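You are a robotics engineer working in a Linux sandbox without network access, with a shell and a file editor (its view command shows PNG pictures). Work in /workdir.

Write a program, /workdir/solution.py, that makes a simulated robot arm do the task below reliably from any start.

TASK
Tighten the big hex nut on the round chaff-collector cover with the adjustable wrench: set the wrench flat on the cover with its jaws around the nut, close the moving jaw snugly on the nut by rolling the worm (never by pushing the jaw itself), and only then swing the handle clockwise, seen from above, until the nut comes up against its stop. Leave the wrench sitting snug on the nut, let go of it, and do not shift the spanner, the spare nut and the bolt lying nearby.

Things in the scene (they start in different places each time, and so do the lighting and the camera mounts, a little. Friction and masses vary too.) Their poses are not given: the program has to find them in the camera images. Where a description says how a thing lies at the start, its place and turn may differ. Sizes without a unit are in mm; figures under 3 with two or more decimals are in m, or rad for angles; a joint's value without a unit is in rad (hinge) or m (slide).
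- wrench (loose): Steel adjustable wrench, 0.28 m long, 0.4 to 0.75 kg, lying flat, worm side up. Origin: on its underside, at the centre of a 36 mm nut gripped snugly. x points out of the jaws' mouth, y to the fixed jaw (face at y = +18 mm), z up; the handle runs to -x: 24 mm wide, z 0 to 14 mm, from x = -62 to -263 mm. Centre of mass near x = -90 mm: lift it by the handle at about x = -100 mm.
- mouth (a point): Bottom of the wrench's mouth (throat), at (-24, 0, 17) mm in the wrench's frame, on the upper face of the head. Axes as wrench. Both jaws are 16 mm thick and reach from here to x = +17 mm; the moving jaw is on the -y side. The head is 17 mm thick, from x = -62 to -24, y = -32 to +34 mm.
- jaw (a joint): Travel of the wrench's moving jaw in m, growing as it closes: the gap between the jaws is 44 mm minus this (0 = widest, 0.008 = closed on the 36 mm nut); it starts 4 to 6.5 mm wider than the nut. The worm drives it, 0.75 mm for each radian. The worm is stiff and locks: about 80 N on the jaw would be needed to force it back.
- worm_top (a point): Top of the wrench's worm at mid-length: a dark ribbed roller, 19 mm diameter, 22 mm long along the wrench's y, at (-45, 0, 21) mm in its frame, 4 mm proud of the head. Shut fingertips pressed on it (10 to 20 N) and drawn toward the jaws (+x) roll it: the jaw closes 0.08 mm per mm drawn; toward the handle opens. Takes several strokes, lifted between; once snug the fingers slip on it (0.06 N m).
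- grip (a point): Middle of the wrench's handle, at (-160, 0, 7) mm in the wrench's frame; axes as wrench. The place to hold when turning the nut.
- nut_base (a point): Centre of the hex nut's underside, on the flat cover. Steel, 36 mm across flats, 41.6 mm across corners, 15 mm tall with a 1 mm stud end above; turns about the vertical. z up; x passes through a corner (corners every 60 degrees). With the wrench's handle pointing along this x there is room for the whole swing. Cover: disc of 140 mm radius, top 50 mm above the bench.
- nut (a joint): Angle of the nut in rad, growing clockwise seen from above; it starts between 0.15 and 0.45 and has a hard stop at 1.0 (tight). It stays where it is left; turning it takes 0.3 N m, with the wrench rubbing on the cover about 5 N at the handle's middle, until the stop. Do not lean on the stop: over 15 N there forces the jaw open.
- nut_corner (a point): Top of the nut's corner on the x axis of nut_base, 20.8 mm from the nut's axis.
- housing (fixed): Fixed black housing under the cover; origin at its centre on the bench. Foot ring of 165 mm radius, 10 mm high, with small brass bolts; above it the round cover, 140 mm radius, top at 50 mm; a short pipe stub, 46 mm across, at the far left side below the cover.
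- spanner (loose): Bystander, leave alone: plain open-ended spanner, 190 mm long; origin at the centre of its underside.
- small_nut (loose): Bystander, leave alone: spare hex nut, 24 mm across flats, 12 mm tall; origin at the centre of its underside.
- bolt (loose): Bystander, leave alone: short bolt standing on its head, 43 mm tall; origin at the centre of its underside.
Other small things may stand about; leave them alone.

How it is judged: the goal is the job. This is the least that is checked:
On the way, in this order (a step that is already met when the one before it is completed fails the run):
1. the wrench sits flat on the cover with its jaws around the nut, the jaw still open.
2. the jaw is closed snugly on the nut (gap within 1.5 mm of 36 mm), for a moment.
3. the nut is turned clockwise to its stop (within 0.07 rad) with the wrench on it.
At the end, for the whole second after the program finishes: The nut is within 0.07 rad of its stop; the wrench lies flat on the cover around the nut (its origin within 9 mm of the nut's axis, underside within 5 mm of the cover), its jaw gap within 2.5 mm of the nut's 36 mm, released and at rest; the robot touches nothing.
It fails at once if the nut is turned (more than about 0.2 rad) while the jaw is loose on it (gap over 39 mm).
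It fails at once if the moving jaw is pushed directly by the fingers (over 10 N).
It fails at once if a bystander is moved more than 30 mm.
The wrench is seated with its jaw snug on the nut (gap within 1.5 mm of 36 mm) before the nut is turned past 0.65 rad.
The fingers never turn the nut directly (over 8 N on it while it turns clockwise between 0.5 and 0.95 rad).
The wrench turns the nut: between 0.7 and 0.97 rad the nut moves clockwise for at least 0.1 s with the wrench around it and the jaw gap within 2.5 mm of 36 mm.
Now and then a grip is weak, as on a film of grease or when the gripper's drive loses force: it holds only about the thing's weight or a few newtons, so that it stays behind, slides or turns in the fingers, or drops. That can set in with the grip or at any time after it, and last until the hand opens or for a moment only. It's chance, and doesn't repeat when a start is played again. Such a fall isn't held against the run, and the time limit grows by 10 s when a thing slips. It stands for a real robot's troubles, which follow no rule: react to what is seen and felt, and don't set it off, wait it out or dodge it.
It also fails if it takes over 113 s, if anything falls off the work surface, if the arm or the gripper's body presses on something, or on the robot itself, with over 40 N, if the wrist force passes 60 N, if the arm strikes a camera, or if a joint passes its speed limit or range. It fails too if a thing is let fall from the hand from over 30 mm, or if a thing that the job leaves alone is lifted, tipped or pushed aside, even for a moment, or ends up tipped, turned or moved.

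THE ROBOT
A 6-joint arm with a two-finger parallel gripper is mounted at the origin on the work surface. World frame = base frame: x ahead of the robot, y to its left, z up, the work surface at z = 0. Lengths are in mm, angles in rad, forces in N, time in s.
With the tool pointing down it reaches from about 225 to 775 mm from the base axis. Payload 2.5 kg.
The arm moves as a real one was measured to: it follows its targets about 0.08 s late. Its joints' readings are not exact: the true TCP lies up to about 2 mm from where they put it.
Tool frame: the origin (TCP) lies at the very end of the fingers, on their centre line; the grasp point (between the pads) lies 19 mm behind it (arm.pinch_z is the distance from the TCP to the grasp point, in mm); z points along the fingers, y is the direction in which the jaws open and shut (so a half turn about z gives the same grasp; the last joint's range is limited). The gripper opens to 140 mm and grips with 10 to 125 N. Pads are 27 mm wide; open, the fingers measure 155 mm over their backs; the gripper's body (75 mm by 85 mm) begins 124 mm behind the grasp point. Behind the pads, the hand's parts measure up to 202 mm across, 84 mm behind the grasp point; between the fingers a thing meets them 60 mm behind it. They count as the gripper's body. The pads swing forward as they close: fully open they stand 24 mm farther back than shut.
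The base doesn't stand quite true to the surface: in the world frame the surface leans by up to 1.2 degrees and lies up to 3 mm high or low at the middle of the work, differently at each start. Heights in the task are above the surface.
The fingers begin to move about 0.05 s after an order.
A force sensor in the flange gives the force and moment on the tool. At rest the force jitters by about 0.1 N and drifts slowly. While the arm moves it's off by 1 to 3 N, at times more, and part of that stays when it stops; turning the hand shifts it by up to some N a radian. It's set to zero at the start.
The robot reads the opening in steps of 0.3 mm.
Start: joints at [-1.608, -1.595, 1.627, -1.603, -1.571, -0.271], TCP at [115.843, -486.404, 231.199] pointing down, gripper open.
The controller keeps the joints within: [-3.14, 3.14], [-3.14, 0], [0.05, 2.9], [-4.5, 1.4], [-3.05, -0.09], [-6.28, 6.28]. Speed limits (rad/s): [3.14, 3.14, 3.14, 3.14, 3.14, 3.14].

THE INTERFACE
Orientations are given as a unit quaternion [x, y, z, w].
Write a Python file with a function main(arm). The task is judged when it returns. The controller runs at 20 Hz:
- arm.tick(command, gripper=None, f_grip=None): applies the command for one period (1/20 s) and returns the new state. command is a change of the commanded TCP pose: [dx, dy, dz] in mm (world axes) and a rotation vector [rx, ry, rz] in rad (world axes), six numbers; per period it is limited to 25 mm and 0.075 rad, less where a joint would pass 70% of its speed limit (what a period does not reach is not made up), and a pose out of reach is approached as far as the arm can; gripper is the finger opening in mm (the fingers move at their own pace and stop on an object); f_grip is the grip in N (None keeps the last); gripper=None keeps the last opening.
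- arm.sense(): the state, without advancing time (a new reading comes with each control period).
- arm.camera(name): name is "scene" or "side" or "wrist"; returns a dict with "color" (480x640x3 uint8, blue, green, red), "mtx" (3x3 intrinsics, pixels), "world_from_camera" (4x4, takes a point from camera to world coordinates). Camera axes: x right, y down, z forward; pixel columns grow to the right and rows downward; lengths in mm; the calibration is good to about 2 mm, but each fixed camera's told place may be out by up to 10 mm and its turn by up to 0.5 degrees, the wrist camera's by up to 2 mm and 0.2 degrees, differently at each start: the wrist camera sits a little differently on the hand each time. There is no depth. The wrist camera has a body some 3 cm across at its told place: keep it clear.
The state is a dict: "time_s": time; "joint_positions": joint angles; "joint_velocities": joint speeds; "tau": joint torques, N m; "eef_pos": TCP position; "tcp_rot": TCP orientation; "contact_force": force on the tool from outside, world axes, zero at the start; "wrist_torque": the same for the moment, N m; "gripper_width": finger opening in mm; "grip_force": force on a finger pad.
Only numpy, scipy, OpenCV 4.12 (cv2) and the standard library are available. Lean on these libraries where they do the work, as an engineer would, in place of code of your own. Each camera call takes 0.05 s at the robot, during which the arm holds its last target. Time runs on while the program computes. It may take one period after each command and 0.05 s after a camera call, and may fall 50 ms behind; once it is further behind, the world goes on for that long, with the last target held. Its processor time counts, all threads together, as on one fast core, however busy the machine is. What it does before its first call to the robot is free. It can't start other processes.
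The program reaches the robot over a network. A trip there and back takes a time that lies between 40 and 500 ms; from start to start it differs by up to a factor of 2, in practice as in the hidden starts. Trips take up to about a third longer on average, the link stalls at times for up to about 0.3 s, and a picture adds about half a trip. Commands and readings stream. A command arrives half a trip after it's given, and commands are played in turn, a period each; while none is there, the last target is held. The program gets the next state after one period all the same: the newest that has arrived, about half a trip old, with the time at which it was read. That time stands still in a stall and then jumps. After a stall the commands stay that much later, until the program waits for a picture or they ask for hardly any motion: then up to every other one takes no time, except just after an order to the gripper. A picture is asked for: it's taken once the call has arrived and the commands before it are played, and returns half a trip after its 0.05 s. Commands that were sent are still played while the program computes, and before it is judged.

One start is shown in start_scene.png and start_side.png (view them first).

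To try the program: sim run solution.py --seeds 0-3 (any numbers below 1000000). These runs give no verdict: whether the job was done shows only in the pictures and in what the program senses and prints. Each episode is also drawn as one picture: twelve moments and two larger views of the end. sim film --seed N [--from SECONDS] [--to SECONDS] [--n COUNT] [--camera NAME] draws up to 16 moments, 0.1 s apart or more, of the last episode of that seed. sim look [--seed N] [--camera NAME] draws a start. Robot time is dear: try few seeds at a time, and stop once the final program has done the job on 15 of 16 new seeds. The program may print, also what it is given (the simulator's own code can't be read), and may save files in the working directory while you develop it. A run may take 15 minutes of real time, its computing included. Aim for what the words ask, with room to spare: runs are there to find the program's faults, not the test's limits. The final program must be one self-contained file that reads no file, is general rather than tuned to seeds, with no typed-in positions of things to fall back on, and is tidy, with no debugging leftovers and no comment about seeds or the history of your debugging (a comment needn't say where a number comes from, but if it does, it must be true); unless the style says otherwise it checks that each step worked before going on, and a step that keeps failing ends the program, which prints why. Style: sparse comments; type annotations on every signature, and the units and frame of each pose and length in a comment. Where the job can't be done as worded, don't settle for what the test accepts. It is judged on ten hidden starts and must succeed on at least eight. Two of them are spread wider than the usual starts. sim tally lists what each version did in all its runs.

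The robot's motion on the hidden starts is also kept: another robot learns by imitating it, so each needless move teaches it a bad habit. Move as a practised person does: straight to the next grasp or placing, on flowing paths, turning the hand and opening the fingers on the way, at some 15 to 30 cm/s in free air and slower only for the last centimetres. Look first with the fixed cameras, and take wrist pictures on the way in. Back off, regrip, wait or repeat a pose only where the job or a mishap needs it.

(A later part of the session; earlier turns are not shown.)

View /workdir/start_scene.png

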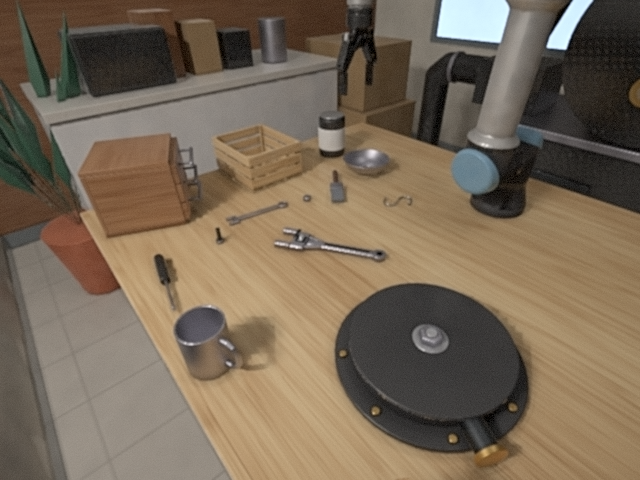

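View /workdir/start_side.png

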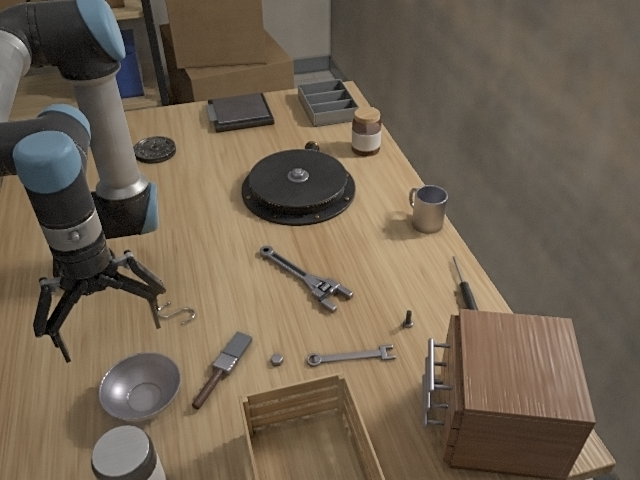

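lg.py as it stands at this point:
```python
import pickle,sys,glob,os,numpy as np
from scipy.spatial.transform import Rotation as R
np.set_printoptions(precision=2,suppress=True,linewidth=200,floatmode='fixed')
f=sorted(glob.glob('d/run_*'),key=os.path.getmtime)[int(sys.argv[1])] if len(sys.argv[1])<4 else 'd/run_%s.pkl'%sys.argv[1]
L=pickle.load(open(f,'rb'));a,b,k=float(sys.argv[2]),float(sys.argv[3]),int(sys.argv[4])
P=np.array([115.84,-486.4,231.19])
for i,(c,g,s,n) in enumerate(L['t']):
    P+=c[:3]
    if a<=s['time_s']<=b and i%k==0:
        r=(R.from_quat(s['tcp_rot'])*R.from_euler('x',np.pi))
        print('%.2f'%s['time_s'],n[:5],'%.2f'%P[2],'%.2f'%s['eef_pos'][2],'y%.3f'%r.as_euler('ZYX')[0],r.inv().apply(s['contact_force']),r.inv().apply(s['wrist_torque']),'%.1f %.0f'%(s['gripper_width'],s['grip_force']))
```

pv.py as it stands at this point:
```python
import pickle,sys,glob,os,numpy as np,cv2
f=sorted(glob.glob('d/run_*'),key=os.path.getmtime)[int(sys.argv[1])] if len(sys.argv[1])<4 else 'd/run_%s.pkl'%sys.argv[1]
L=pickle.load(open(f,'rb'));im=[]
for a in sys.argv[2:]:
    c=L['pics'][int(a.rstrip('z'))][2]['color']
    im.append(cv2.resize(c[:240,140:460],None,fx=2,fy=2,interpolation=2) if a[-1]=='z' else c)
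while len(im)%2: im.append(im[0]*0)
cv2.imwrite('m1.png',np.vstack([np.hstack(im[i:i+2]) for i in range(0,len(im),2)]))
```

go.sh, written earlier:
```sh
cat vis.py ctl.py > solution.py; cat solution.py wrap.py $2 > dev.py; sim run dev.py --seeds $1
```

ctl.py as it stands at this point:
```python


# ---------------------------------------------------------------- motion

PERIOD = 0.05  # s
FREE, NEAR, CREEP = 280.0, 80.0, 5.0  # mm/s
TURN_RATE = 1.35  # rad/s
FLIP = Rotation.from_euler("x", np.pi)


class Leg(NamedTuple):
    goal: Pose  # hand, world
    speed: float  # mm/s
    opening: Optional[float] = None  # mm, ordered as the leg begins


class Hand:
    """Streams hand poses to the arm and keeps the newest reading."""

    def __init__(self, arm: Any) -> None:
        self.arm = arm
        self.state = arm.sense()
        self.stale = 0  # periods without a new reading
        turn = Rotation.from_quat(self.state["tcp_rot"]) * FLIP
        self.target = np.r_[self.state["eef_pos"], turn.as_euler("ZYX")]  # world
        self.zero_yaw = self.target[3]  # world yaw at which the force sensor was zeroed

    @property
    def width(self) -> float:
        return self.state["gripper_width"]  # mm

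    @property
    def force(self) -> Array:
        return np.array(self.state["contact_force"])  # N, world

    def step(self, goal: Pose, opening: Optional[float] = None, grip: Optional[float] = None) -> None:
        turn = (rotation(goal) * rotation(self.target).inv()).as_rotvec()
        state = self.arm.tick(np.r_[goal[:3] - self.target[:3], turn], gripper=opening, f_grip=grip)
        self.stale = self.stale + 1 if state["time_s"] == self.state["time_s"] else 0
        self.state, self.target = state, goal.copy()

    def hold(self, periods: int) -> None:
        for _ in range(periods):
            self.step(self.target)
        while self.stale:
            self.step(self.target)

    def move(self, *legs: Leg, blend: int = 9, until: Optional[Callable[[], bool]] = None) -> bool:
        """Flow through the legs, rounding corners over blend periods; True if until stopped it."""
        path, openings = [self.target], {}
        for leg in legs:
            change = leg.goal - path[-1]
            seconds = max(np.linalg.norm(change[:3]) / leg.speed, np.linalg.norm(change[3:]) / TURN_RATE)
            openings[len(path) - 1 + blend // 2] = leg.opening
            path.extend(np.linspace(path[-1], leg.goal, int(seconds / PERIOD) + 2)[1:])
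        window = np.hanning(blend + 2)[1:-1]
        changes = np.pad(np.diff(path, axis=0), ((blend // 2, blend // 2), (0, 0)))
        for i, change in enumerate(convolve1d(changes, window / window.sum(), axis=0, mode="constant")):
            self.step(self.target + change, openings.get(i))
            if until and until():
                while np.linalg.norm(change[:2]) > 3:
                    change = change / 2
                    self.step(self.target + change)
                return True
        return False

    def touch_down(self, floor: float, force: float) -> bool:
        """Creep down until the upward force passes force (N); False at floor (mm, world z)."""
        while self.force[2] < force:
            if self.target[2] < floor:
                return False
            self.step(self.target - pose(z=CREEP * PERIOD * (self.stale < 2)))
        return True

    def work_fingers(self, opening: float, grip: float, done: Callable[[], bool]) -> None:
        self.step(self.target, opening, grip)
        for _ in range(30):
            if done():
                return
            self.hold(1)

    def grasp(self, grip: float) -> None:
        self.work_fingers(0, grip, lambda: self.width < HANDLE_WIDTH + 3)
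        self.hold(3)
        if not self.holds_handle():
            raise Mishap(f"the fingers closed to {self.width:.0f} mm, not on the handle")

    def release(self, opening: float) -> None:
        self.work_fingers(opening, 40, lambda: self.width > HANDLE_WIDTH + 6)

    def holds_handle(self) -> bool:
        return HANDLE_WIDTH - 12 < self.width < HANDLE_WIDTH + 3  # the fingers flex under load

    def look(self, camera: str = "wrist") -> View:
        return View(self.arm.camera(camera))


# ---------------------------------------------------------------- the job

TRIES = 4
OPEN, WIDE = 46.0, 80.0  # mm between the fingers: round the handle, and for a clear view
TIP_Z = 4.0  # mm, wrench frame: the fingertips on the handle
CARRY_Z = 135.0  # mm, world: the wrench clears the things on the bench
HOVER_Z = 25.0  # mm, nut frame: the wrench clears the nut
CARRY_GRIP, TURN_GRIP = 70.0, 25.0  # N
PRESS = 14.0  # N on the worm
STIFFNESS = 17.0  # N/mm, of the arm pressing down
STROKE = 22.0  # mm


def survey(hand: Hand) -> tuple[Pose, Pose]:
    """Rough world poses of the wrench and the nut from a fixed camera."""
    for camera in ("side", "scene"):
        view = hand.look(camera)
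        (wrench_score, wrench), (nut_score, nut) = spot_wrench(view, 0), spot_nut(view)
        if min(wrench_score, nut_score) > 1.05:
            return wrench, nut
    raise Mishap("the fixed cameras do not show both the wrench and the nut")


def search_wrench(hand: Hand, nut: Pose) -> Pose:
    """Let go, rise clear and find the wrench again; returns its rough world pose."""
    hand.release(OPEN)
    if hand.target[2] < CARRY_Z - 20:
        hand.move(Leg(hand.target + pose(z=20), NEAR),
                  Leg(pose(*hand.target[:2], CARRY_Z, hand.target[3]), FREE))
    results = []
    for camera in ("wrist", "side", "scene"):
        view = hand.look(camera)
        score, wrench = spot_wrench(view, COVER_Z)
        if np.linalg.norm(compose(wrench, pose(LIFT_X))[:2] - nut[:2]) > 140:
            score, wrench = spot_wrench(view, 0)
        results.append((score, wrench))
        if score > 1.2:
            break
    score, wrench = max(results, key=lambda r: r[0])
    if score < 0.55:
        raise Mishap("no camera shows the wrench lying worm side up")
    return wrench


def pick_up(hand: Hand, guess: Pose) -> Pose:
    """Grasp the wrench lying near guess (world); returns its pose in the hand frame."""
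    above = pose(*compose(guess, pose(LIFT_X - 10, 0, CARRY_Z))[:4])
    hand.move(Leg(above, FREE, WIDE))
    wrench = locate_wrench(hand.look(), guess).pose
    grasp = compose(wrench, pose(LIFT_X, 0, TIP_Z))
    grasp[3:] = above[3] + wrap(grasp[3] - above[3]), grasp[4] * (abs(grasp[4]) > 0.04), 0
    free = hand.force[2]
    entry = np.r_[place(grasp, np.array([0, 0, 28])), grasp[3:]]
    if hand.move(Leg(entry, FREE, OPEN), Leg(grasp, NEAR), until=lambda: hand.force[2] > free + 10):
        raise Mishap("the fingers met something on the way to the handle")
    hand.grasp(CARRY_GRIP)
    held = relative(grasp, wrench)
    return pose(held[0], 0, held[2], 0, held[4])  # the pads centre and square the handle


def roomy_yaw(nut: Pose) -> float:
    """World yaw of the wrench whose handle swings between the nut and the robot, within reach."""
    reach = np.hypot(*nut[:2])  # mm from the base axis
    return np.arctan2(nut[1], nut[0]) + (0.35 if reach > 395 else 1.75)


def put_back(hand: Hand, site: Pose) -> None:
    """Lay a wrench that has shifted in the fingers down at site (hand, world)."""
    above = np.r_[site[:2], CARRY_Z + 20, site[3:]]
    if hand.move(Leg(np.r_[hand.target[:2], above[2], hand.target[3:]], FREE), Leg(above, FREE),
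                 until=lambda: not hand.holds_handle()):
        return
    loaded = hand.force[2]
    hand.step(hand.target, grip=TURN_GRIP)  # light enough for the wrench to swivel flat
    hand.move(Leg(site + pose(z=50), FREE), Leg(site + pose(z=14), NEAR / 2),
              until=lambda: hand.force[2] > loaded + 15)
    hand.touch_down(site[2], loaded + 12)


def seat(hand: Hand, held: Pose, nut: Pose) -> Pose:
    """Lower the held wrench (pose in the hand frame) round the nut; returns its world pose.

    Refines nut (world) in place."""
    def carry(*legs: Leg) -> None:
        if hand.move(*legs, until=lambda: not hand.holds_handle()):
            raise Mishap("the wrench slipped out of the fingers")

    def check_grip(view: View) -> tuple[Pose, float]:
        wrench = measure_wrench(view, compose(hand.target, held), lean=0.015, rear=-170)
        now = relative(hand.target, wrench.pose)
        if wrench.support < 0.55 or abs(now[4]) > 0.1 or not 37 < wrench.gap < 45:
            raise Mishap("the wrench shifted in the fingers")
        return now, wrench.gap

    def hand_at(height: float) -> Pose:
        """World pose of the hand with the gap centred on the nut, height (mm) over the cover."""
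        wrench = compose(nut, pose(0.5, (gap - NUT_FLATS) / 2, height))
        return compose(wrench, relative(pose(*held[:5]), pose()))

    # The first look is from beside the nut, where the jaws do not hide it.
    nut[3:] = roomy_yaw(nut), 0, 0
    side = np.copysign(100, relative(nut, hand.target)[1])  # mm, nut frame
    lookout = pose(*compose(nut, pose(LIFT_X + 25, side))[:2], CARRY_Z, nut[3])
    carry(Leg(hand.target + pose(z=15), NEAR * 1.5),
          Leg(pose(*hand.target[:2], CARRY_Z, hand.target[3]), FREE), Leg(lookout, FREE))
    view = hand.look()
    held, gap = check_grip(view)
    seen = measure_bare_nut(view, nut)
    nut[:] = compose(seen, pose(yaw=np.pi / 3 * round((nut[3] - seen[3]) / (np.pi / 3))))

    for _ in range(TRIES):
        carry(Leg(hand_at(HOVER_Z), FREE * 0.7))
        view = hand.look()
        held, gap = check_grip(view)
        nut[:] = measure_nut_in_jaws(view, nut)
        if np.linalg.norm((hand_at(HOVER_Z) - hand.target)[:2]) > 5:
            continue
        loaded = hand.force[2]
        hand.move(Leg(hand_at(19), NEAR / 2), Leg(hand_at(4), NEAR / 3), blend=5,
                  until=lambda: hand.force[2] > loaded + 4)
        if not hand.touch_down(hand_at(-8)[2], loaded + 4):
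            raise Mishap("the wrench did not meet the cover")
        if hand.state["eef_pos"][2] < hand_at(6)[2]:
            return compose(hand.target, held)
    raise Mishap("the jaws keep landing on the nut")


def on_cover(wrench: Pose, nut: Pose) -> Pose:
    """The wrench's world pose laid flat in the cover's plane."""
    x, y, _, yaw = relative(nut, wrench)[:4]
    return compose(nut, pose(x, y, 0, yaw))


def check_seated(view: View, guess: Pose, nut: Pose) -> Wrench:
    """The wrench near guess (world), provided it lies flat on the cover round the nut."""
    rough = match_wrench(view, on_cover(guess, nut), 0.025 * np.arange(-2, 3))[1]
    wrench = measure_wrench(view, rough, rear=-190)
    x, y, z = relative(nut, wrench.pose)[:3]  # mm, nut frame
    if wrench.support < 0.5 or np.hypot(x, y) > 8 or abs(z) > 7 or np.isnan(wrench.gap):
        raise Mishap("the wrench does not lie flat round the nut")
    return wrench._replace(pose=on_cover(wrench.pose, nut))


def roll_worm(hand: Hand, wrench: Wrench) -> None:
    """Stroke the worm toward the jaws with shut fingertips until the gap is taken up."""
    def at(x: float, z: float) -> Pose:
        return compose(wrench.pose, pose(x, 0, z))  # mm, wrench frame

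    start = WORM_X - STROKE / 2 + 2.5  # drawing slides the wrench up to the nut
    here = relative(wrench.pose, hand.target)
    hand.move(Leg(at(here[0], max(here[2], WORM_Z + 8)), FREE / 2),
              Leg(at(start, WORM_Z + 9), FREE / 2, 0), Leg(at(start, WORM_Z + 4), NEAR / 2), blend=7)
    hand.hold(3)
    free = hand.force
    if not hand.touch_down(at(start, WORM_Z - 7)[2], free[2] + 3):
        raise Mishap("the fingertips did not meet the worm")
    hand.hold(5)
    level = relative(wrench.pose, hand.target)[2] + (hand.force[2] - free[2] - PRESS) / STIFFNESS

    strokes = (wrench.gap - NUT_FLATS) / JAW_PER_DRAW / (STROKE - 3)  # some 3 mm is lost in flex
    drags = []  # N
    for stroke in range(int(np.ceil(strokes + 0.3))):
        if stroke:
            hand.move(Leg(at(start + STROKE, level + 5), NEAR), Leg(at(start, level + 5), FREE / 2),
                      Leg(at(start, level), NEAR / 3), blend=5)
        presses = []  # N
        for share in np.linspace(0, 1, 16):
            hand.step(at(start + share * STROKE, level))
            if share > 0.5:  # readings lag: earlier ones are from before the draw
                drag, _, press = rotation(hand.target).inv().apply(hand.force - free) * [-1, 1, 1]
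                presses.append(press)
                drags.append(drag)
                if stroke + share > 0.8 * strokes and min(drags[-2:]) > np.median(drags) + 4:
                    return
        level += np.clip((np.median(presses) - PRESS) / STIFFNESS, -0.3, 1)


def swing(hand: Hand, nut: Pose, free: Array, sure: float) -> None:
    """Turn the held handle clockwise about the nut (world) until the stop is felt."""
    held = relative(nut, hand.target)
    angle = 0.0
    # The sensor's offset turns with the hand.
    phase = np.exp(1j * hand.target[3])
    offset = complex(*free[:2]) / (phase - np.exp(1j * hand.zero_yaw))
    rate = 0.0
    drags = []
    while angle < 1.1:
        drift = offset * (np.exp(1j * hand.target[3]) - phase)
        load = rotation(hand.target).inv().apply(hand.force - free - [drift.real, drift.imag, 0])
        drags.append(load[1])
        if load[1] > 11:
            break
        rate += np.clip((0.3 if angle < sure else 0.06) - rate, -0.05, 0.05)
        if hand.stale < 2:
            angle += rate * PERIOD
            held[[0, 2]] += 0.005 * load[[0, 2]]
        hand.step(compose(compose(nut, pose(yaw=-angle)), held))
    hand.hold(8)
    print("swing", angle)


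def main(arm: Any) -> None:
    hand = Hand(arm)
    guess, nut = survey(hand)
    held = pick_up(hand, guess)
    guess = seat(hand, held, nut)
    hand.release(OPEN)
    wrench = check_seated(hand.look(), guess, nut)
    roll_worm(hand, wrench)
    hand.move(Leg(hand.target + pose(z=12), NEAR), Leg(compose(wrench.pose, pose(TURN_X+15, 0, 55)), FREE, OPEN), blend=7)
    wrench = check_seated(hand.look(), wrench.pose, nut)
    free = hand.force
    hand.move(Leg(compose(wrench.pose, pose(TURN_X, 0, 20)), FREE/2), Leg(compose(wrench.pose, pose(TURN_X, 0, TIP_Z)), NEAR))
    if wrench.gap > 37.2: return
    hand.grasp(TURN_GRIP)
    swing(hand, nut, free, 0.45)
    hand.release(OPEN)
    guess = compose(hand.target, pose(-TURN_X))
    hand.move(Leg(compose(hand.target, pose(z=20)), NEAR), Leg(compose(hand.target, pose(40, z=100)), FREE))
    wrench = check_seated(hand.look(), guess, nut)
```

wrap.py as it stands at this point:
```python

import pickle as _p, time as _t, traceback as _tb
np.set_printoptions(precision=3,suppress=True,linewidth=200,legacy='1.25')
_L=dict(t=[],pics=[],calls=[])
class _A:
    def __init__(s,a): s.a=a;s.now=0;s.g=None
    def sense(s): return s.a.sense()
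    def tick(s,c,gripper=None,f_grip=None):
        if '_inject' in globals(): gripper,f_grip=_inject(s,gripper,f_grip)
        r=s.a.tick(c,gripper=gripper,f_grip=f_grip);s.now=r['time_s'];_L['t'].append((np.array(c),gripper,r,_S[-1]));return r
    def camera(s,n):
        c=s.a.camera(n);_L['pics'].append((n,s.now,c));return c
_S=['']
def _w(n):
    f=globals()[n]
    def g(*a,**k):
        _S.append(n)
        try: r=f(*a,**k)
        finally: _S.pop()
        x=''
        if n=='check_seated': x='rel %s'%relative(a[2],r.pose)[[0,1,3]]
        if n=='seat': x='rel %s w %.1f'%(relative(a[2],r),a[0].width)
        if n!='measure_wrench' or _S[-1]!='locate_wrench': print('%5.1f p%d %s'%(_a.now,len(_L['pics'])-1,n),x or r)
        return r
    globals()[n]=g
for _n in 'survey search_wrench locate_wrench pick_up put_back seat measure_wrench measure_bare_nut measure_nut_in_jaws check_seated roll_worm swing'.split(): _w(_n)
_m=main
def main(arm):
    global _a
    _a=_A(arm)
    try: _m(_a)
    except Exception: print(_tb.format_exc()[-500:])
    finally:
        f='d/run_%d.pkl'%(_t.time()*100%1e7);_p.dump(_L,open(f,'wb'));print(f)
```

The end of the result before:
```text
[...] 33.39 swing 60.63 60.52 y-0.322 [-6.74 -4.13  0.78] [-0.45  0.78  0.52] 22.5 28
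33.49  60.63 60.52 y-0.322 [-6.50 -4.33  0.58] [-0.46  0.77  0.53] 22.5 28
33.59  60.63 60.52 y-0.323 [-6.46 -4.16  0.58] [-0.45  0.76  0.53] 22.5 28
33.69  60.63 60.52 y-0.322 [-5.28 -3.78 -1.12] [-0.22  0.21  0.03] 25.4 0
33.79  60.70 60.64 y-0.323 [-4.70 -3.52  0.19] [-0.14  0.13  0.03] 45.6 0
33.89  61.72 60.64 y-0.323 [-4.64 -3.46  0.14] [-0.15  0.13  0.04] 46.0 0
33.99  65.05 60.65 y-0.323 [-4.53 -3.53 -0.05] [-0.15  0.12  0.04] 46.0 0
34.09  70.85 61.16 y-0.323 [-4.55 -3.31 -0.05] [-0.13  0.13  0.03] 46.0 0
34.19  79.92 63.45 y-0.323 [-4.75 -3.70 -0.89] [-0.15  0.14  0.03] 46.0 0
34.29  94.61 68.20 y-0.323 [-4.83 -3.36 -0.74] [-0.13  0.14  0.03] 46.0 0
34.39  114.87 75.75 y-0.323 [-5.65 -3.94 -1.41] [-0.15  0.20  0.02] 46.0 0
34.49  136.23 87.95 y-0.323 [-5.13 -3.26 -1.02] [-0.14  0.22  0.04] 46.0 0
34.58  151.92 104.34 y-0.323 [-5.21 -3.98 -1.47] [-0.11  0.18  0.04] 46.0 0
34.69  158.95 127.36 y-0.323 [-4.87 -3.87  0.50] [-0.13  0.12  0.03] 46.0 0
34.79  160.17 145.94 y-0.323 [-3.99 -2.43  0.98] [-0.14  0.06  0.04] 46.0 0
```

```bash
cd /workdir; python3 - <<'E'
s=open('ctl.py').read()
s=s.replace('''        turn = Rotation.from_quat(self.state["tcp_rot"]) * FLIP
        self.target = np.r_[self.state["eef_pos"], turn.as_euler("ZYX")]  # world
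        self.zero_yaw = self.target[3]  # world yaw at which the force sensor was zeroed
''','''        self.target = self.sensed  # commanded pose, world

    @property
    def sensed(self) -> Pose:
        turn = Rotation.from_quat(self.state["tcp_rot"]) * FLIP
        return np.r_[self.state["eef_pos"], turn.as_euler("ZYX")]  # world
''')
s=s.replace('''    def step(self, goal: Pose, opening: Optional[float] = None, grip: Optional[float] = None) -> None:
''','''    @property
    def moment(self) -> Array:
        return rotation(self.sensed).inv().apply(self.state["wrist_torque"])  # N m, hand axes

    def step(self, goal: Pose, opening: Optional[float] = None, grip: Optional[float] = None) -> None:
        """One period toward goal (world); opening in mm, grip in N."""
''')
s=s.replace('''        return View(self.arm.camera(camera))
''','''        view = View(self.arm.camera(camera))
        self.state = self.arm.sense()
        miss = self.sensed - self.target
        miss[3] = wrap(miss[3])
        at_rest = np.max(np.abs(self.state["joint_velocities"])) < 0.02
        if at_rest and (np.linalg.norm(miss[:3]) > 4 or np.linalg.norm(miss[3:]) > 0.03):
            self.target = self.target + miss  # the controller cut a command short
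        return view
''')
s=s.replace('FLIP = Rot','SENSOR_Z = 310.0  # mm, hand frame: the point that the wrist moments refer to\nFLIP = Rot')
s=s[:s.index("def pick_up")]+'''def approach(hand: Hand, guess: Pose) -> Wrench:
    """Come in over the wrench lying near guess (world) and measure it."""
    above = pose(*compose(guess, pose(LIFT_X - 10, 0, CARRY_Z))[:4])  # hand, world
    hand.move(Leg(above, FREE, WIDE))
    return locate_wrench(hand.look(), guess)


def pick_up(hand: Hand, wrench: Pose) -> Pose:
    """Grasp the wrench (world) near its centre of mass; returns its pose in the hand frame."""
    grasp = compose(wrench, pose(LIFT_X, 0, TIP_Z))  # hand, world
    yaw = hand.target[3] + wrap(grasp[3] - hand.target[3])
    grasp[3:] = yaw, grasp[4] if abs(grasp[4]) > 0.04 else 0, 0
    entry = np.r_[place(grasp, np.array([0, 0, 40])), grasp[3:]]  # hand, world
    free = hand.force[2]
    if hand.move(Leg(entry, FREE, OPEN), Leg(grasp, NEAR), until=lambda: hand.force[2] > free + 10):
        raise Mishap("the fingers met something on the way to the handle")
    hand.grasp(CARRY_GRIP)
    held = relative(grasp, wrench)
    return pose(held[0], 0, held[2], 0, held[4])  # the pads centre and square the handle


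def roomy_yaw(nut: Pose) -> float:
    """World yaw for the wrench on the nut (world): handle on the robot's side, within reach."""
    reach = np.hypot(*nut[:2])  # mm from the base axis
    return np.arctan2(nut[1], nut[0]) + (0.35 if reach > 395 else 1.75)


def put_back(hand: Hand, site: Pose) -> None:
    """Lay the held wrench down again at site (hand, world), even if it hangs askew."""
    above = pose(*compose(site, pose(40))[:2], CARRY_Z + 20, site[3])  # hand, world
    if hand.move(Leg(np.r_[hand.target[:2], above[2], hand.target[3:]], FREE), Leg(above, FREE),
                 until=lambda: not hand.holds_handle()):
        return
    loaded = hand.force[2]
    hand.move(Leg(site + pose(z=50), FREE / 2), Leg(site + pose(z=10), NEAR / 3),
              until=lambda: hand.force[2] > loaded + 18 or not hand.holds_handle())
    if hand.holds_handle():
        hand.touch_down(site[2], loaded + 15)


def seat(hand: Hand, held: Pose, nut: Pose) -> Pose:
    """Lower the wrench (held: hand frame) round the nut and return its world pose.

    Refines nut (world) in place, its x becoming the wrench's heading."""
    def carry(*legs: Leg) -> None:
        if hand.move(*legs, until=lambda: not hand.holds_handle()):
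            raise Mishap("the wrench slipped out of the fingers")

    def check_grip(view: View) -> tuple[Pose, float]:
        """The wrench's pose in the hand frame and its gap (mm)."""
        wrench = measure_wrench(view, compose(hand.target, held), lean=0.015, rear=-170)
        now = relative(hand.target, wrench.pose)
        if not hand.holds_handle() or wrench.support < 0.55 or abs(now[4]) > 0.12:
            raise Mishap("the wrench shifted in the fingers")
        if not NUT_FLATS + 1 < wrench.gap < NUT_FLATS + 9:
            raise Mishap("the jaws are not seen open enough for the nut")
        return now, wrench.gap

    def hand_at(height: float) -> Pose:
        """World pose of the hand with the gap centred on the nut, height (mm) over the cover."""
        wrench = compose(nut, pose(0.5, (gap - NUT_FLATS) / 2, height))
        return compose(wrench, relative(pose(*held[:5]), pose()))

    # The first look is from beside the nut, where the jaws do not hide it.
    nut[3:] = roomy_yaw(nut), 0, 0
    side = np.copysign(100, relative(nut, hand.target)[1])  # mm, nut frame
    lookout = pose(*compose(nut, pose(LIFT_X + 10, side))[:2], CARRY_Z, nut[3])  # hand, world
    lifted = pose(*hand.target[:2], CARRY_Z, hand.target[3])  # hand, world
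    clear = lifted + pose(*0.15 * (lookout - lifted)[:2])  # hand, world: the turn starts here
    carry(Leg(hand.target + pose(z=15), NEAR * 1.5), Leg(lifted, FREE), Leg(clear, FREE),
          Leg(lookout, FREE))
    view = hand.look()
    held, gap = check_grip(view)
    seen = measure_bare_nut(view, nut)
    nut[:] = compose(seen, pose(yaw=np.pi / 3 * round((nut[3] - seen[3]) / (np.pi / 3))))

    for _ in range(TRIES):
        carry(Leg(hand_at(HOVER_Z), FREE * 0.7))
        hand.hold(1)
        view = hand.look()
        held, gap = check_grip(view)
        nut[:] = measure_nut_in_jaws(view, nut)
        if np.linalg.norm((hand_at(HOVER_Z) - hand.target)[:2]) > 5:
            continue
        loaded = hand.force[2]
        hand.move(Leg(hand_at(19), NEAR / 2), Leg(hand_at(3), NEAR / 3), blend=5,
                  until=lambda: hand.force[2] > loaded + 4 or not hand.holds_handle())
        if not hand.holds_handle():
            raise Mishap("the wrench slipped out of the fingers")
        if not hand.touch_down(hand_at(-8)[2], loaded + 4):
            raise Mishap("the wrench did not meet the cover")
        if hand.sensed[2] < hand_at(6)[2]:
            return compose(hand.target, held)
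    raise Mishap("the jaws keep landing on the nut")


def on_cover(wrench: Pose, nut: Pose) -> Pose:
    """The wrench's world pose laid flat in the plane of the nut's (world) underside."""
    x, y, _, yaw = relative(nut, wrench)[:4]
    return compose(nut, pose(x, y, 0, yaw))


def is_seated(wrench: Wrench, nut: Pose) -> bool:
    x, y, z = relative(nut, wrench.pose)[:3]  # mm, nut frame
    return wrench.support > 0.5 and np.hypot(x, y) < 8 and abs(z) < 6 and np.isfinite(wrench.gap)


def check_seated(hand: Hand, guess: Pose, nut: Pose) -> Wrench:
    """The wrench near guess (world), provided it lies flat on the cover round the nut (world)."""
    view = hand.look()
    rough = match_wrench(view, on_cover(guess, nut), 0.025 * np.arange(-2, 3))[1]
    wrench = measure_wrench(view, rough, rear=-190)
    if not is_seated(wrench, nut):
        raise Mishap("the wrench does not lie flat round the nut")
    return wrench


def fetch(hand: Hand, wrench: Pose, nut: Pose) -> Wrench:
    """Bring the wrench from where it lies (world) onto the nut (world) and let go."""
    held = pick_up(hand, wrench)
    site = hand.target  # world
    try:
        placed = seat(hand, held, nut)
    except Mishap:
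        if hand.holds_handle():
            put_back(hand, site)
        raise
    hand.release(OPEN)
    return check_seated(hand, placed, nut)


def roll_worm(hand: Hand, wrench: Pose, gap: float) -> None:
    """Stroke the worm of the wrench (world) with shut fingertips until the gap (mm) is snug."""
    def at(x: float, z: float) -> Pose:
        return compose(wrench, pose(x, 0, z))  # x, z in mm, wrench frame

    def snug() -> bool:
        """Notes the newest reading; the drag climbs once the jaw meets the nut."""
        if hand.stale or hand.force[2] - free_force < PRESS / 2:
            return False
        drags.append(1000 * (hand.moment[1] - free_moment) / SENSOR_Z)
        return (drawn > 0.7 * strokes and len(drags) > 16
                and min(drags[-2:]) > np.percentile(drags, 65) + 2.5)

    start = WORM_X - STROKE / 2 + 2.5  # mm, wrench frame; drawing slides the wrench up to the nut
    here = relative(wrench, hand.target)
    hand.move(Leg(at(here[0], max(here[2], WORM_Z + 8)), FREE / 2),
              Leg(at(start, WORM_Z + 9), FREE / 2, 0), Leg(at(start, WORM_Z + 4), NEAR / 2), blend=7)
    free_force, free_moment = hand.force[2], hand.moment[1]
    if not hand.touch_down(at(start, WORM_Z - 7)[2], free_force + 4):
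        raise Mishap("the fingertips did not meet the worm")
    hand.hold(5)
    level = relative(wrench, hand.target)[2]  # mm, wrench frame
    level += (hand.force[2] - free_force - PRESS) / STIFFNESS

    strokes = (gap - NUT_FLATS) / JAW_PER_DRAW / (STROKE - 3)  # some 3 mm of each is lost in flex
    drags: list[float] = []  # N
    for stroke in range(int(np.ceil(strokes + 0.5))):
        if stroke and hand.move(Leg(at(start + STROKE, level + 5), NEAR),
                                Leg(at(start, level + 5), FREE / 2),
                                Leg(at(start, level), NEAR / 3), blend=5, until=snug):
            return
        presses = []  # N
        for share in np.linspace(0, 1, 16):
            drawn = stroke + share
            hand.step(at(start + share * STROKE, level))
            presses.append(hand.force[2] - free_force)
            if snug():
                return
        level += np.clip((np.median(presses[-6:]) - PRESS) / STIFFNESS, -0.6, 1)


def hover_over_grip(hand: Hand, wrench: Pose) -> None:
    """Rise off the wrench (world) to where the camera sees its head and the fingers its grip."""
    hand.move(Leg(hand.target + pose(z=14), NEAR),
              Leg(compose(wrench, pose(TURN_X + 15, 0, 55)), FREE * 0.7, OPEN), blend=7)


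def swing(hand: Hand, wrench: Pose, nut: Pose, running: list[float]) -> Pose:
    """Turn the wrench about the nut (both world) to the stop, let go, return its world pose.

    running collects the torque (N m) of the nut while it turns freely."""
    def torque() -> float:
        """About the nut's axis, N m; the moments drift far less than the forces do."""
        moment = hand.moment - free_moment
        return moment[2] + moment[0] * TURN_X / SENSOR_Z

    def blocked() -> bool:
        return torque() > (np.median(running[-40:]) + STOP_RISE if len(running) > 8 else STOP_TORQUE)

    free_force, free_moment = hand.force[2], hand.moment
    if hand.move(Leg(compose(wrench, pose(TURN_X, 0, 22)), FREE / 2, OPEN),
                 Leg(compose(wrench, pose(TURN_X, 0, TIP_Z)), NEAR),
                 until=lambda: hand.force[2] > free_force + 10):
        raise Mishap("the fingers met something on the way to the handle")
    hand.grasp(TURN_GRIP)

    held = relative(nut, hand.target)  # hand, nut frame
    swung = rate = rise = 0.0  # rad, rad/s, mm
    while True:
        turned = swung - held[3]  # rad since the wrench was seated
        if not hand.holds_handle():
            raise Mishap("the grip on the handle gave way")
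        if turned > MOST_TURN + 0.25:
            raise Mishap("no stop was felt within the nut's travel")
        if blocked():
            rate = 0.0
            hand.hold(4)
            if blocked():
                break
        if hand.stale < 2:
            rate += np.clip((0.3 if turned < LEAST_TURN - 0.08 else 0.08) - rate, -0.05, 0.05)
            swung += rate * PERIOD
            rise = np.clip(rise + 0.005 * (hand.force[2] - free_force), -2, 2)
            if swung > 0.15:
                running.append(torque())
        hand.step(compose(compose(nut, pose(z=rise, yaw=-swung)), held))
    hand.release(OPEN)
    return compose(hand.target, pose(-TURN_X, 0, -TIP_Z))


def tighten(hand: Hand, wrench: Wrench, nut: Pose, running: list[float]) -> None:
    """Close the seated wrench on the nut (world) and turn it until it rests snug at the stop."""
    for _ in range(2 * TRIES):
        lying = on_cover(wrench.pose, nut)  # world
        snug = wrench.gap < NUT_FLATS + 0.7
        if snug:
            lying = swing(hand, lying, nut, running)
        else:
            roll_worm(hand, lying, wrench.gap)
        hover_over_grip(hand, lying)
        wrench = check_seated(hand, lying, nut)
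        if snug and wrench.gap < NUT_FLATS + 1.4:
            return
    raise Mishap("the jaw does not stay snug on the nut")


def do_job(hand: Hand) -> None:
    guess, nut = survey(hand)  # world
    running: list[float] = []
    for attempt in range(TRIES + 1):
        try:
            if attempt:
                guess = search_wrench(hand, nut)
            wrench = approach(hand, guess)
            if not is_seated(wrench, nut):
                wrench = fetch(hand, wrench.pose, nut)
            tighten(hand, wrench, nut, running)
            return
        except Mishap as mishap:
            print(f"Mishap: {mishap}.")
    withdraw(hand)
    raise Mishap("the steps above kept failing")


def main(arm: Any) -> None:
    try:
        do_job(Hand(arm))
        print("The nut is at its stop and the wrench sits snug on it.")
    except Mishap as mishap:
        print(f"Stopped: {mishap}.")
'''
s=s.replace('''STROKE = 22.0  # mm
''','''STROKE = 22.0  # mm along the wrench's x
LEAST_TURN, MOST_TURN = 0.55, 0.85  # rad from the nut's start to its stop
STOP_RISE, STOP_TORQUE = 0.35, 1.3  # N m: over the running torque, and outright until that is known
''')
s=s.replace('''def search_wrench(hand: Hand, nut: Pose) -> Pose:
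    """Let go, rise clear and find the wrench again; returns its rough world pose."""
    hand.release(OPEN)
''','''def withdraw(hand: Hand) -> None:
    hand.release(OPEN)
''').replace('''hand.target[3]), FREE))
    results = []''','''hand.target[3]), FREE))


def search_wrench(hand: Hand, nut: Pose) -> Pose:
    """Rough world pose of the wrench after a mishap, on the bench or by the nut (world)."""
    withdraw(hand)
    results = []''')
open('ctl.py','w').write(s)
w=open('wrap.py').read()
w=w.replace("if n=='check_seated': x='rel %s'%relative(a[2],r.pose)[[0,1,3]]","""if isinstance(r,Wrench): x='%s gap %.2f sup %.2f'%r
        if n=='check_seated': x='rel %s gap %.2f sup %.2f'%(relative(a[2],r.pose)[:4],*r[1:])
        if n=='survey': x='%s %s'%(r[0][[0,1,3]],r[1][:2])
        if n=='swing': x='run %.2f sd %.2f'%(np.median(a[3]),np.std(a[3][:-4]))
        if n=='roll_worm':
            T=[t[2] for t in _L['t'] if t[3]==n];f=np.array([t['contact_force'][2] for t in T])-T[3]['contact_force'][2];on=f>7
            x='strokes %d press %.1f max %.1f z %.1f'%((np.diff(on*1)==1).sum(),np.median(f[on]),f.max(),np.median([relative(a[1],pose(*t['eef_pos']))[2] for t,o in zip(T,on) if o]))""").replace("_S[-1]!='locate_wrench'","_S[-1]=='seat'").replace(" pick_up put"," put")
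open('wrap.py','w').write(w)
E
bash go.sh 0-3
```

```text
seed 0: ran (1.3 s)
  peaks (forces smoothed over 0.04 s; joint_speed as a share of its limit): {'wrist_N': 0.02, 'joint_speed': 0.0}
  printed:
    Traceback (most recent call last):
      File "/workdir/dev.py", line 757, in main
        try: _m(_a)
             ~~^^^^
      File "/workdir/dev.py", line 717, in main
        do_job(Hand(arm))
        ~~~~~~^^^^^^^^^^^
      File "/workdir/dev.py", line 698, in do_job
        guess, nut = survey(hand)  # world
                     ~~~~~~^^^^^^
      File "/workdir/dev.py", line 738, in g
        try: r=f(*a,**k)
               ^
    UnboundLocalError: cannot access local variable 'f' where it is not associated with a value
    
    d/run_1878600.pkl
seed 1: ran (1.3 s)
  peaks (forces smoothed over 0.04 s; joint_speed as a share of its limit): {'wrist_N': 0.02, 'joint_speed': 0.0}
  printed:
    Traceback (most recent call last):
      File "/workdir/dev.py", line 757, in main
        try: _m(_a)
             ~~^^^^
      File "/workdir/dev.py", line 717, in main
        do_job(Hand(arm))
        ~~~~~~^^^^^^^^^^^
      File "/workdir/dev.py", line 698, in do_job
        guess, nut = survey(hand)  # world
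                     ~~~~~~^^^^^^
      File "/workdir/dev.py", line 738, in g
        try: r=f(*a,**k)
               ^
    UnboundLocalError: cannot access local variable 'f' where it is not associated with a value
    
    d/run_1878622.pkl
seed 2: ran (1.3 s)
  peaks (forces smoothed over 0.04 s; joint_speed as a share of its limit): {'wrist_N': 0.02, 'joint_speed': 0.0}
  printed:
    Traceback (most recent call last):
      File "/workdir/dev.py", line 757, in main
        try: _m(_a)
             ~~^^^^
      File "/workdir/dev.py", line 717, in main
        do_job(Hand(arm))
        ~~~~~~^^^^^^^^^^^
      File "/workdir/dev.py", line 698, in do_job
        guess, nut = survey(hand)  # world
                     ~~~~~~^^^^^^
      File "/workdir/dev.py", line 738, in g
        try: r=f(*a,**k)
               ^
    UnboundLocalError: cannot access local variable 'f' where it is not associated with a value
    
    d/run_1878604.pkl
seed 3: ran (1.3 s)
  peaks (forces smoothed over 0.04 s; joint_speed as a share of its limit): {'wrist_N': 0.03, 'joint_speed': 0.0}
  printed:
    Traceback (most recent call last):
      File "/workdir/dev.py", line 757, in main
        try: _m(_a)
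             ~~^^^^
      File "/workdir/dev.py", line 717, in main
        do_job(Hand(arm))
        ~~~~~~^^^^^^^^^^^
      File "/workdir/dev.py", line 698, in do_job
        guess, nut = survey(hand)  # world
                     ~~~~~~^^^^^^
      File "/workdir/dev.py", line 738, in g
        try: r=f(*a,**k)
               ^
    UnboundLocalError: cannot access local variable 'f' where it is not associated with a value
    
    d/run_1878611.pkl
4 run
```

```bash
cd /workdir; sed -i 's/    f=globals()\[n\]/    fn=globals()[n]/; s/r=f(\*a/r=fn(*a/' wrap.py; bash go.sh 0-2
```

```text
seed 0: ran (26.66 s, 0.33 s of it while the program computed)
  peaks (forces smoothed over 0.04 s; joint_speed as a share of its limit): {'wrist_N': 17.38, 'joint_speed': 0.54}
  printed:
      0.0 p0 survey [585.191 -19.273   1.507] [688. 202.]
      3.0 p1 locate_wrench [585.268 -24.087   0.934   1.547   0.003  -0.   ] gap 40.60 sup 1.00
      6.9 p2 measure_wrench [754.914 127.641 132.099   0.64   -0.022   0.002] gap 40.33 sup 0.93
      6.9 p2 measure_bare_nut [686.574 198.185  55.26    0.784  -0.004   0.014]
      8.2 p3 measure_wrench [686.381 200.008  81.045   0.777  -0.011   0.018] gap 40.18 sup 0.93
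      8.2 p3 measure_nut_in_jaws [688.099 199.116  55.26    0.784  -0.004   0.014]
     10.3 p3 seat rel [ 0.482  2.027 -1.25   0.     0.     0.004] w 19.6
     10.6 p4 check_seated rel [ 0.719  2.041 -0.686  0.003] gap 40.23 sup 0.98
     17.3 p4 roll_worm strokes 3 press 12.7 max 14.2 z 20.0
     18.4 p5 check_seated rel [ 3.222  1.078 -0.721 -0.007] gap 36.00 sup 1.00
     24.2 p5 swing run 0.38 sd 0.02
     24.9 p6 check_seated rel [ 4.385 -0.696 -0.12  -0.611] gap 36.14 sup 1.00
    The nut is at its stop and the wrench sits snug on it.
    d/run_1894675.pkl
seed 1: ran (30.91 s, 0.28 s of it while the program computed)
  peaks (forces smoothed over 0.04 s; joint_speed as a share of its limit): {'wrist_N': 19.51, 'joint_speed': 0.32}
  printed:
      0.0 p0 survey [640.56  -66.21    0.994] [636. 194.]
      2.9 p1 locate_wrench [635.881 -52.776  -0.461   1.016   0.009   0.   ] gap 42.51 sup 1.00
      6.9 p2 measure_wrench [703.188 121.572 128.727   0.646  -0.018   0.001] gap 42.28 sup 0.90
      6.9 p2 measure_bare_nut [633.665 218.297  46.738   0.266   0.02    0.006]
      8.6 p3 measure_wrench [634.274 221.524  72.329   0.265   0.019   0.007] gap 42.27 sup 0.88
      8.6 p3 measure_nut_in_jaws [637.038 220.571  46.738   0.266   0.02    0.006]
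     10.6 p3 seat rel [0.559 3.118 0.001 0.    0.    0.001] w 19.2
     10.9 p4 check_seated rel [0.746 3.574 0.059 0.004] gap 42.29 sup 0.95
     19.2 p4 roll_worm strokes 4 press 14.3 max 15.7 z 20.7
     20.3 p5 check_seated rel [ 3.083  0.78  -0.391 -0.011] gap 35.77 sup 1.00
     28.3 p5 swing run 0.40 sd 0.03
     29.1 p6 check_seated rel [ 5.009 -1.298  0.427 -0.765] gap 35.90 sup 1.00
    The nut is at its stop and the wrench sits snug on it.
    d/run_1895301.pkl
seed 2: ran (28.63 s, 0.33 s of it while the program computed)
  peaks (forces smoothed over 0.04 s; joint_speed as a share of its limit): {'wrist_N': 22.09, 'joint_speed': 0.31}
  printed:
      0.0 p0 survey [ 604.41  -152.423    1.178] [540. 202.]
      2.7 p1 locate_wrench [ 591.989 -164.348   -5.387    1.194   -0.       0.   ] gap 40.83 sup 1.00
      7.1 p2 measure_wrench [613.479 132.447 136.323   0.705  -0.045   0.002] gap 40.54 sup 0.92
      7.1 p2 measure_bare_nut [527.456 188.775  50.834   0.888  -0.003   0.003]
      8.5 p3 measure_wrench [525.914 191.095  75.551   0.887  -0.002   0.005] gap 40.69 sup 0.92
      8.5 p3 measure_nut_in_jaws [528.675 189.602  50.834   0.888  -0.003   0.003]
     10.0 p3 seat rel [0.497 2.342 2.    0.    0.    0.002] w 19.9
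     10.3 p4 check_seated rel [0.273 2.601 0.42  0.003] gap 41.02 sup 0.98
     17.9 p4 roll_worm strokes 4 press 15.3 max 17.9 z 21.7
     19.0 p5 check_seated rel [ 3.046  0.771  0.456 -0.016] gap 35.84 sup 1.00
     26.1 p5 swing run 0.40 sd 0.02
     26.8 p6 check_seated rel [ 4.072 -1.012  1.237 -0.692] gap 35.78 sup 0.97
    The nut is at its stop and the wrench sits snug on it.
    d/run_1894975.pkl
seed 0 drawn, picture: /workdir/pics/film_13_0.png
seed 1 drawn, picture: /workdir/pics/film_13_1.png
seed 2 drawn, picture: /workdir/pics/film_13_2.png
3 run
```

View /workdir/pics/film_13_1.png

```bash
cd /workdir; python3 lg.py 1894975 3.9 5.3 1;echo; python3 lg.py 1894975 9.5 10.4 1; echo; python3 lg.py 1894975 25.2 26.3 1; python3 pv.py 1894975 1 2
```

View /workdir/m1.png

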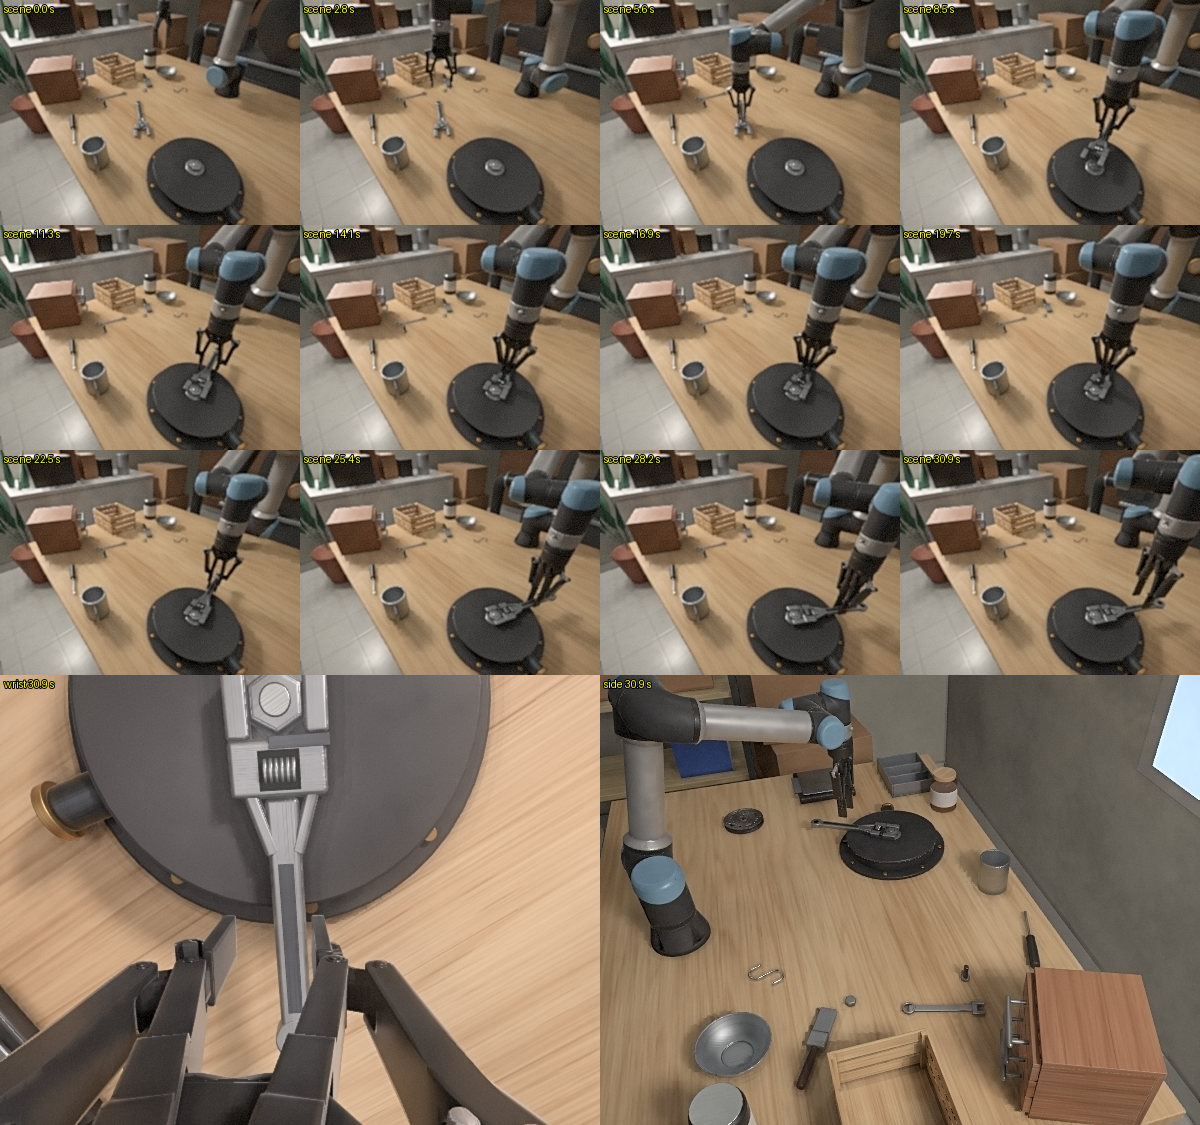

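```text
3.92  16.80 39.79 y1.193 [ 1.25  2.72 -0.24] [-0.01  0.02  0.01] 46.0 0
3.97  13.16 33.49 y1.193 [ 1.15  2.25 -0.61] [-0.01  0.01  0.01] 46.0 0
4.02  9.60 28.74 y1.194 [ 0.92  2.33 -0.77] [-0.02  0.02 -0.00] 46.0 0
4.07  6.28 24.67 y1.194 [ 1.03  1.45 -0.18] [-0.03  0.01  0.02] 46.0 0
4.12  3.44 20.99 y1.194 [0.39 2.59 0.86] [-0.02  0.02  0.01] 46.0 0
4.17  1.26 17.40 y1.194 [0.61 3.69 0.48] [-0.03  0.01  0.01] 46.0 0
4.22  -0.19 13.80 y1.194 [1.26 2.44 0.36] [-0.03  0.02  0.01] 46.0 0
4.27  -0.99 10.22 y1.194 [1.22 1.73 0.09] [-0.03  0.01  0.01] 46.0 0
4.32  -1.31 6.91 y1.194 [1.15 2.22 0.31] [-0.02  0.01  0.02] 46.0 0
4.37  -1.38 4.03 y1.194 [0.82 2.61 0.14] [-0.03  0.02  0.01] 46.0 0
4.42  -1.38 1.74 y1.194 [0.79 2.44 0.20] [-0.03  0.01  0.01] 46.0 0
4.47  -1.38 0.16 y1.194 [1.45 2.68 0.14] [-0.02  0.01  0.01] 46.0 0
4.52  -1.38 -0.83 y1.194 [1.04 2.71 0.51] [-0.03  0.02  0.02] 46.0 0
4.57  -1.38 -1.27 y1.194 [1.22 2.39 0.52] [-0.03  0.02  0.01] 46.0 0
4.62  -1.38 -1.43 y1.194 [1.14 2.26 0.74] [-0.04  0.02  0.02] 45.0 0
4.67  -1.38 -1.41 y1.194 [1.18 2.35 0.71] [-0.03  0.01  0.02] 33.9 0
4.72  -1.38 -1.36 y1.194 [ 3.01  7.46 26.47] [ 2.54 -0.68  0.04] 22.2 31
4.77  -1.38 -0.97 y1.194 [1.46 3.14 5.05] [ 0.29 -0.02 -0.00] 19.9 71
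4.82  -1.38 -0.95 y1.194 [1.45 2.98 5.19] [ 0.27 -0.04  0.00] 19.9 71
4.87  -1.38 -0.97 y1.194 [1.42 2.96 5.15] [ 0.27 -0.04  0.00] 19.9 71
4.92 seat -1.29 -0.96 y1.194 [1.45 2.88 5.19] [ 0.26 -0.04  0.00] 19.9 71
4.97 seat -0.84 -0.93 y1.194 [1.48 2.81 5.24] [ 0.26 -0.05 -0.00] 19.9 71
5.02 seat 0.25 -0.97 y1.194 [1.61 3.08 5.04] [ 0.27 -0.05  0.01] 19.9 71
5.07 seat 2.41 -0.97 y1.194 [1.21 3.11 5.08] [ 0.26 -0.04  0.00] 19.9 71
5.12 seat 6.16 -0.95 y1.194 [1.14 2.61 4.32] [ 0.14 -0.02 -0.01] 19.9 71
5.17 seat 11.93 -0.96 y1.194 [ 0.79  0.89 -0.06] [-0.43  0.11  0.00] 19.9 70
5.22 seat 19.88 -0.81 y1.194 [ 0.96  2.54 -5.75] [-0.04  0.00  0.00] 19.9 70
5.27 seat 29.88 -0.23 y1.194 [ 1.11  2.41 -6.89] [ 0.06 -0.00  0.01] 19.9 70

9.51 seat 62.23 68.68 y0.892 [ 0.19  2.15 -5.72] [-0.02 -0.15  0.01] 19.9 70
9.56 seat 60.90 67.34 y0.892 [ 0.46  2.11 -5.43] [-0.04 -0.16 -0.00] 19.9 70
9.61 seat 59.56 66.02 y0.892 [ 0.72  2.29 -5.52] [-0.03 -0.16  0.01] 19.9 70
9.66 seat 58.34 64.66 y0.892 [ 0.97  1.80 -5.24] [-0.03 -0.16  0.00] 19.9 70
9.71 seat 57.45 63.37 y0.892 [ 0.82  1.78 -5.50] [-0.04 -0.15  0.01] 19.9 70
9.76 seat 57.01 62.03 y0.892 [ 0.55  2.43 -5.71] [-0.04 -0.15  0.00] 19.9 70
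9.80 seat 56.90 60.90 y0.892 [ 0.65  2.21 -5.70] [-0.03 -0.16  0.00] 19.9 70
9.86 seat 56.65 59.38 y0.892 [ 1.00  2.23 -5.97] [-0.02 -0.15  0.00] 19.9 70
9.91 seat 56.40 58.18 y0.892 [ 0.03  2.10 -4.82] [ 0.04 -0.21  0.01] 19.9 70
9.96 seat 56.15 57.38 y0.892 [-0.23  2.35 -2.91] [ 0.10 -0.31  0.03] 19.9 70
10.01 seat 55.90 56.93 y0.892 [-0.22  2.62 -1.54] [ 0.15 -0.35  0.05] 19.9 70
10.06  55.90 56.74 y0.892 [-0.26  2.54 -0.83] [ 0.18 -0.37  0.07] 19.9 70
10.11  55.90 56.57 y0.892 [-0.33  2.58 -0.92] [ 0.21 -0.39  0.07] 19.9 70
10.16  55.90 56.37 y0.892 [-0.35  2.69 -0.41] [ 0.22 -0.41  0.07] 19.9 70
10.21  55.90 56.17 y0.892 [-0.67  2.65  0.00] [ 0.23 -0.43  0.07] 19.9 70
10.26  55.90 55.97 y0.892 [-0.44  2.44  0.58] [ 0.25 -0.54  0.06] 20.9 56
10.31  55.90 55.87 y0.892 [0.45 2.14 0.08] [-0.03 -0.06  0.00] 31.6 0

25.23 swing 55.34 55.63 y0.206 [4.26 1.67 0.35] [ 0.17 -1.32  0.50] 22.5 25
25.28 swing 55.35 55.62 y0.202 [3.82 1.76 0.08] [ 0.19 -1.33  0.50] 22.5 25
25.33 swing 55.35 55.63 y0.198 [3.79 1.44 0.01] [ 0.18 -1.32  0.50] 22.5 25
25.38 swing 55.36 55.65 y0.194 [3.53 1.43 0.45] [ 0.18 -1.32  0.51] 22.5 25
25.43 swing 55.36 55.66 y0.190 [3.61 1.84 0.56] [ 0.17 -1.31  0.50] 22.5 25
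25.48 swing 55.37 55.68 y0.186 [2.85 0.18 1.06] [-0.37 -1.18  0.54] 22.5 26
25.53 swing 55.38 55.67 y0.182 [ 2.69 -1.32  1.70] [-0.76 -1.02  0.59] 22.5 26
25.58 swing 55.38 55.69 y0.178 [ 2.63 -2.17  2.06] [-1.07 -0.86  0.63] 22.5 26
25.63 swing 55.38 55.68 y0.174 [ 1.79 -2.82  2.57] [-1.28 -0.65  0.66] 22.5 26
25.68 swing 55.38 55.71 y0.170 [ 1.65 -2.52  2.61] [-1.22 -0.63  0.66] 22.5 26
25.73 swing 55.38 55.71 y0.166 [ 1.06 -3.75  2.89] [-1.72 -0.48  0.69] 22.5 26
25.78 swing 55.38 55.71 y0.162 [ 1.52 -3.55  2.94] [-1.71 -0.45  0.70] 22.5 26
25.83 swing 55.38 55.69 y0.161 [ 1.41 -4.47  2.75] [-1.86 -0.50  0.71] 22.5 26
25.88 swing 55.38 55.69 y0.160 [ 1.73 -3.31  2.69] [-1.51 -0.51  0.68] 22.5 26
25.93 swing 55.38 55.71 y0.160 [ 1.69 -3.44  2.89] [-1.52 -0.52  0.70] 22.5 26
25.98 swing 55.38 55.79 y0.160 [ 0.30 -3.24  5.66] [-1.46 -0.08  0.81] 21.5 43
26.03 swing 55.38 55.62 y0.160 [1.06 0.40 0.06] [-0.40 -0.36  0.02] 29.3 1
26.08 swing 55.38 55.45 y0.159 [-0.25  1.14  0.15] [-0.01  0.01 -0.01] 41.7 0
26.13  55.51 55.39 y0.159 [-0.00  1.31  0.07] [-0.02  0.00 -0.00] 46.0 0
26.18  56.07 55.37 y0.160 [-0.11  1.12  0.03] [-0.03 -0.00 -0.00] 46.0 0
26.23  57.38 55.38 y0.160 [0.02 0.93 0.17] [-0.02 -0.00 -0.00] 46.0 0
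26.28  59.57 55.39 y0.160 [ 0.03  1.26 -0.06] [-0.03  0.01 -0.00] 46.0 0
```

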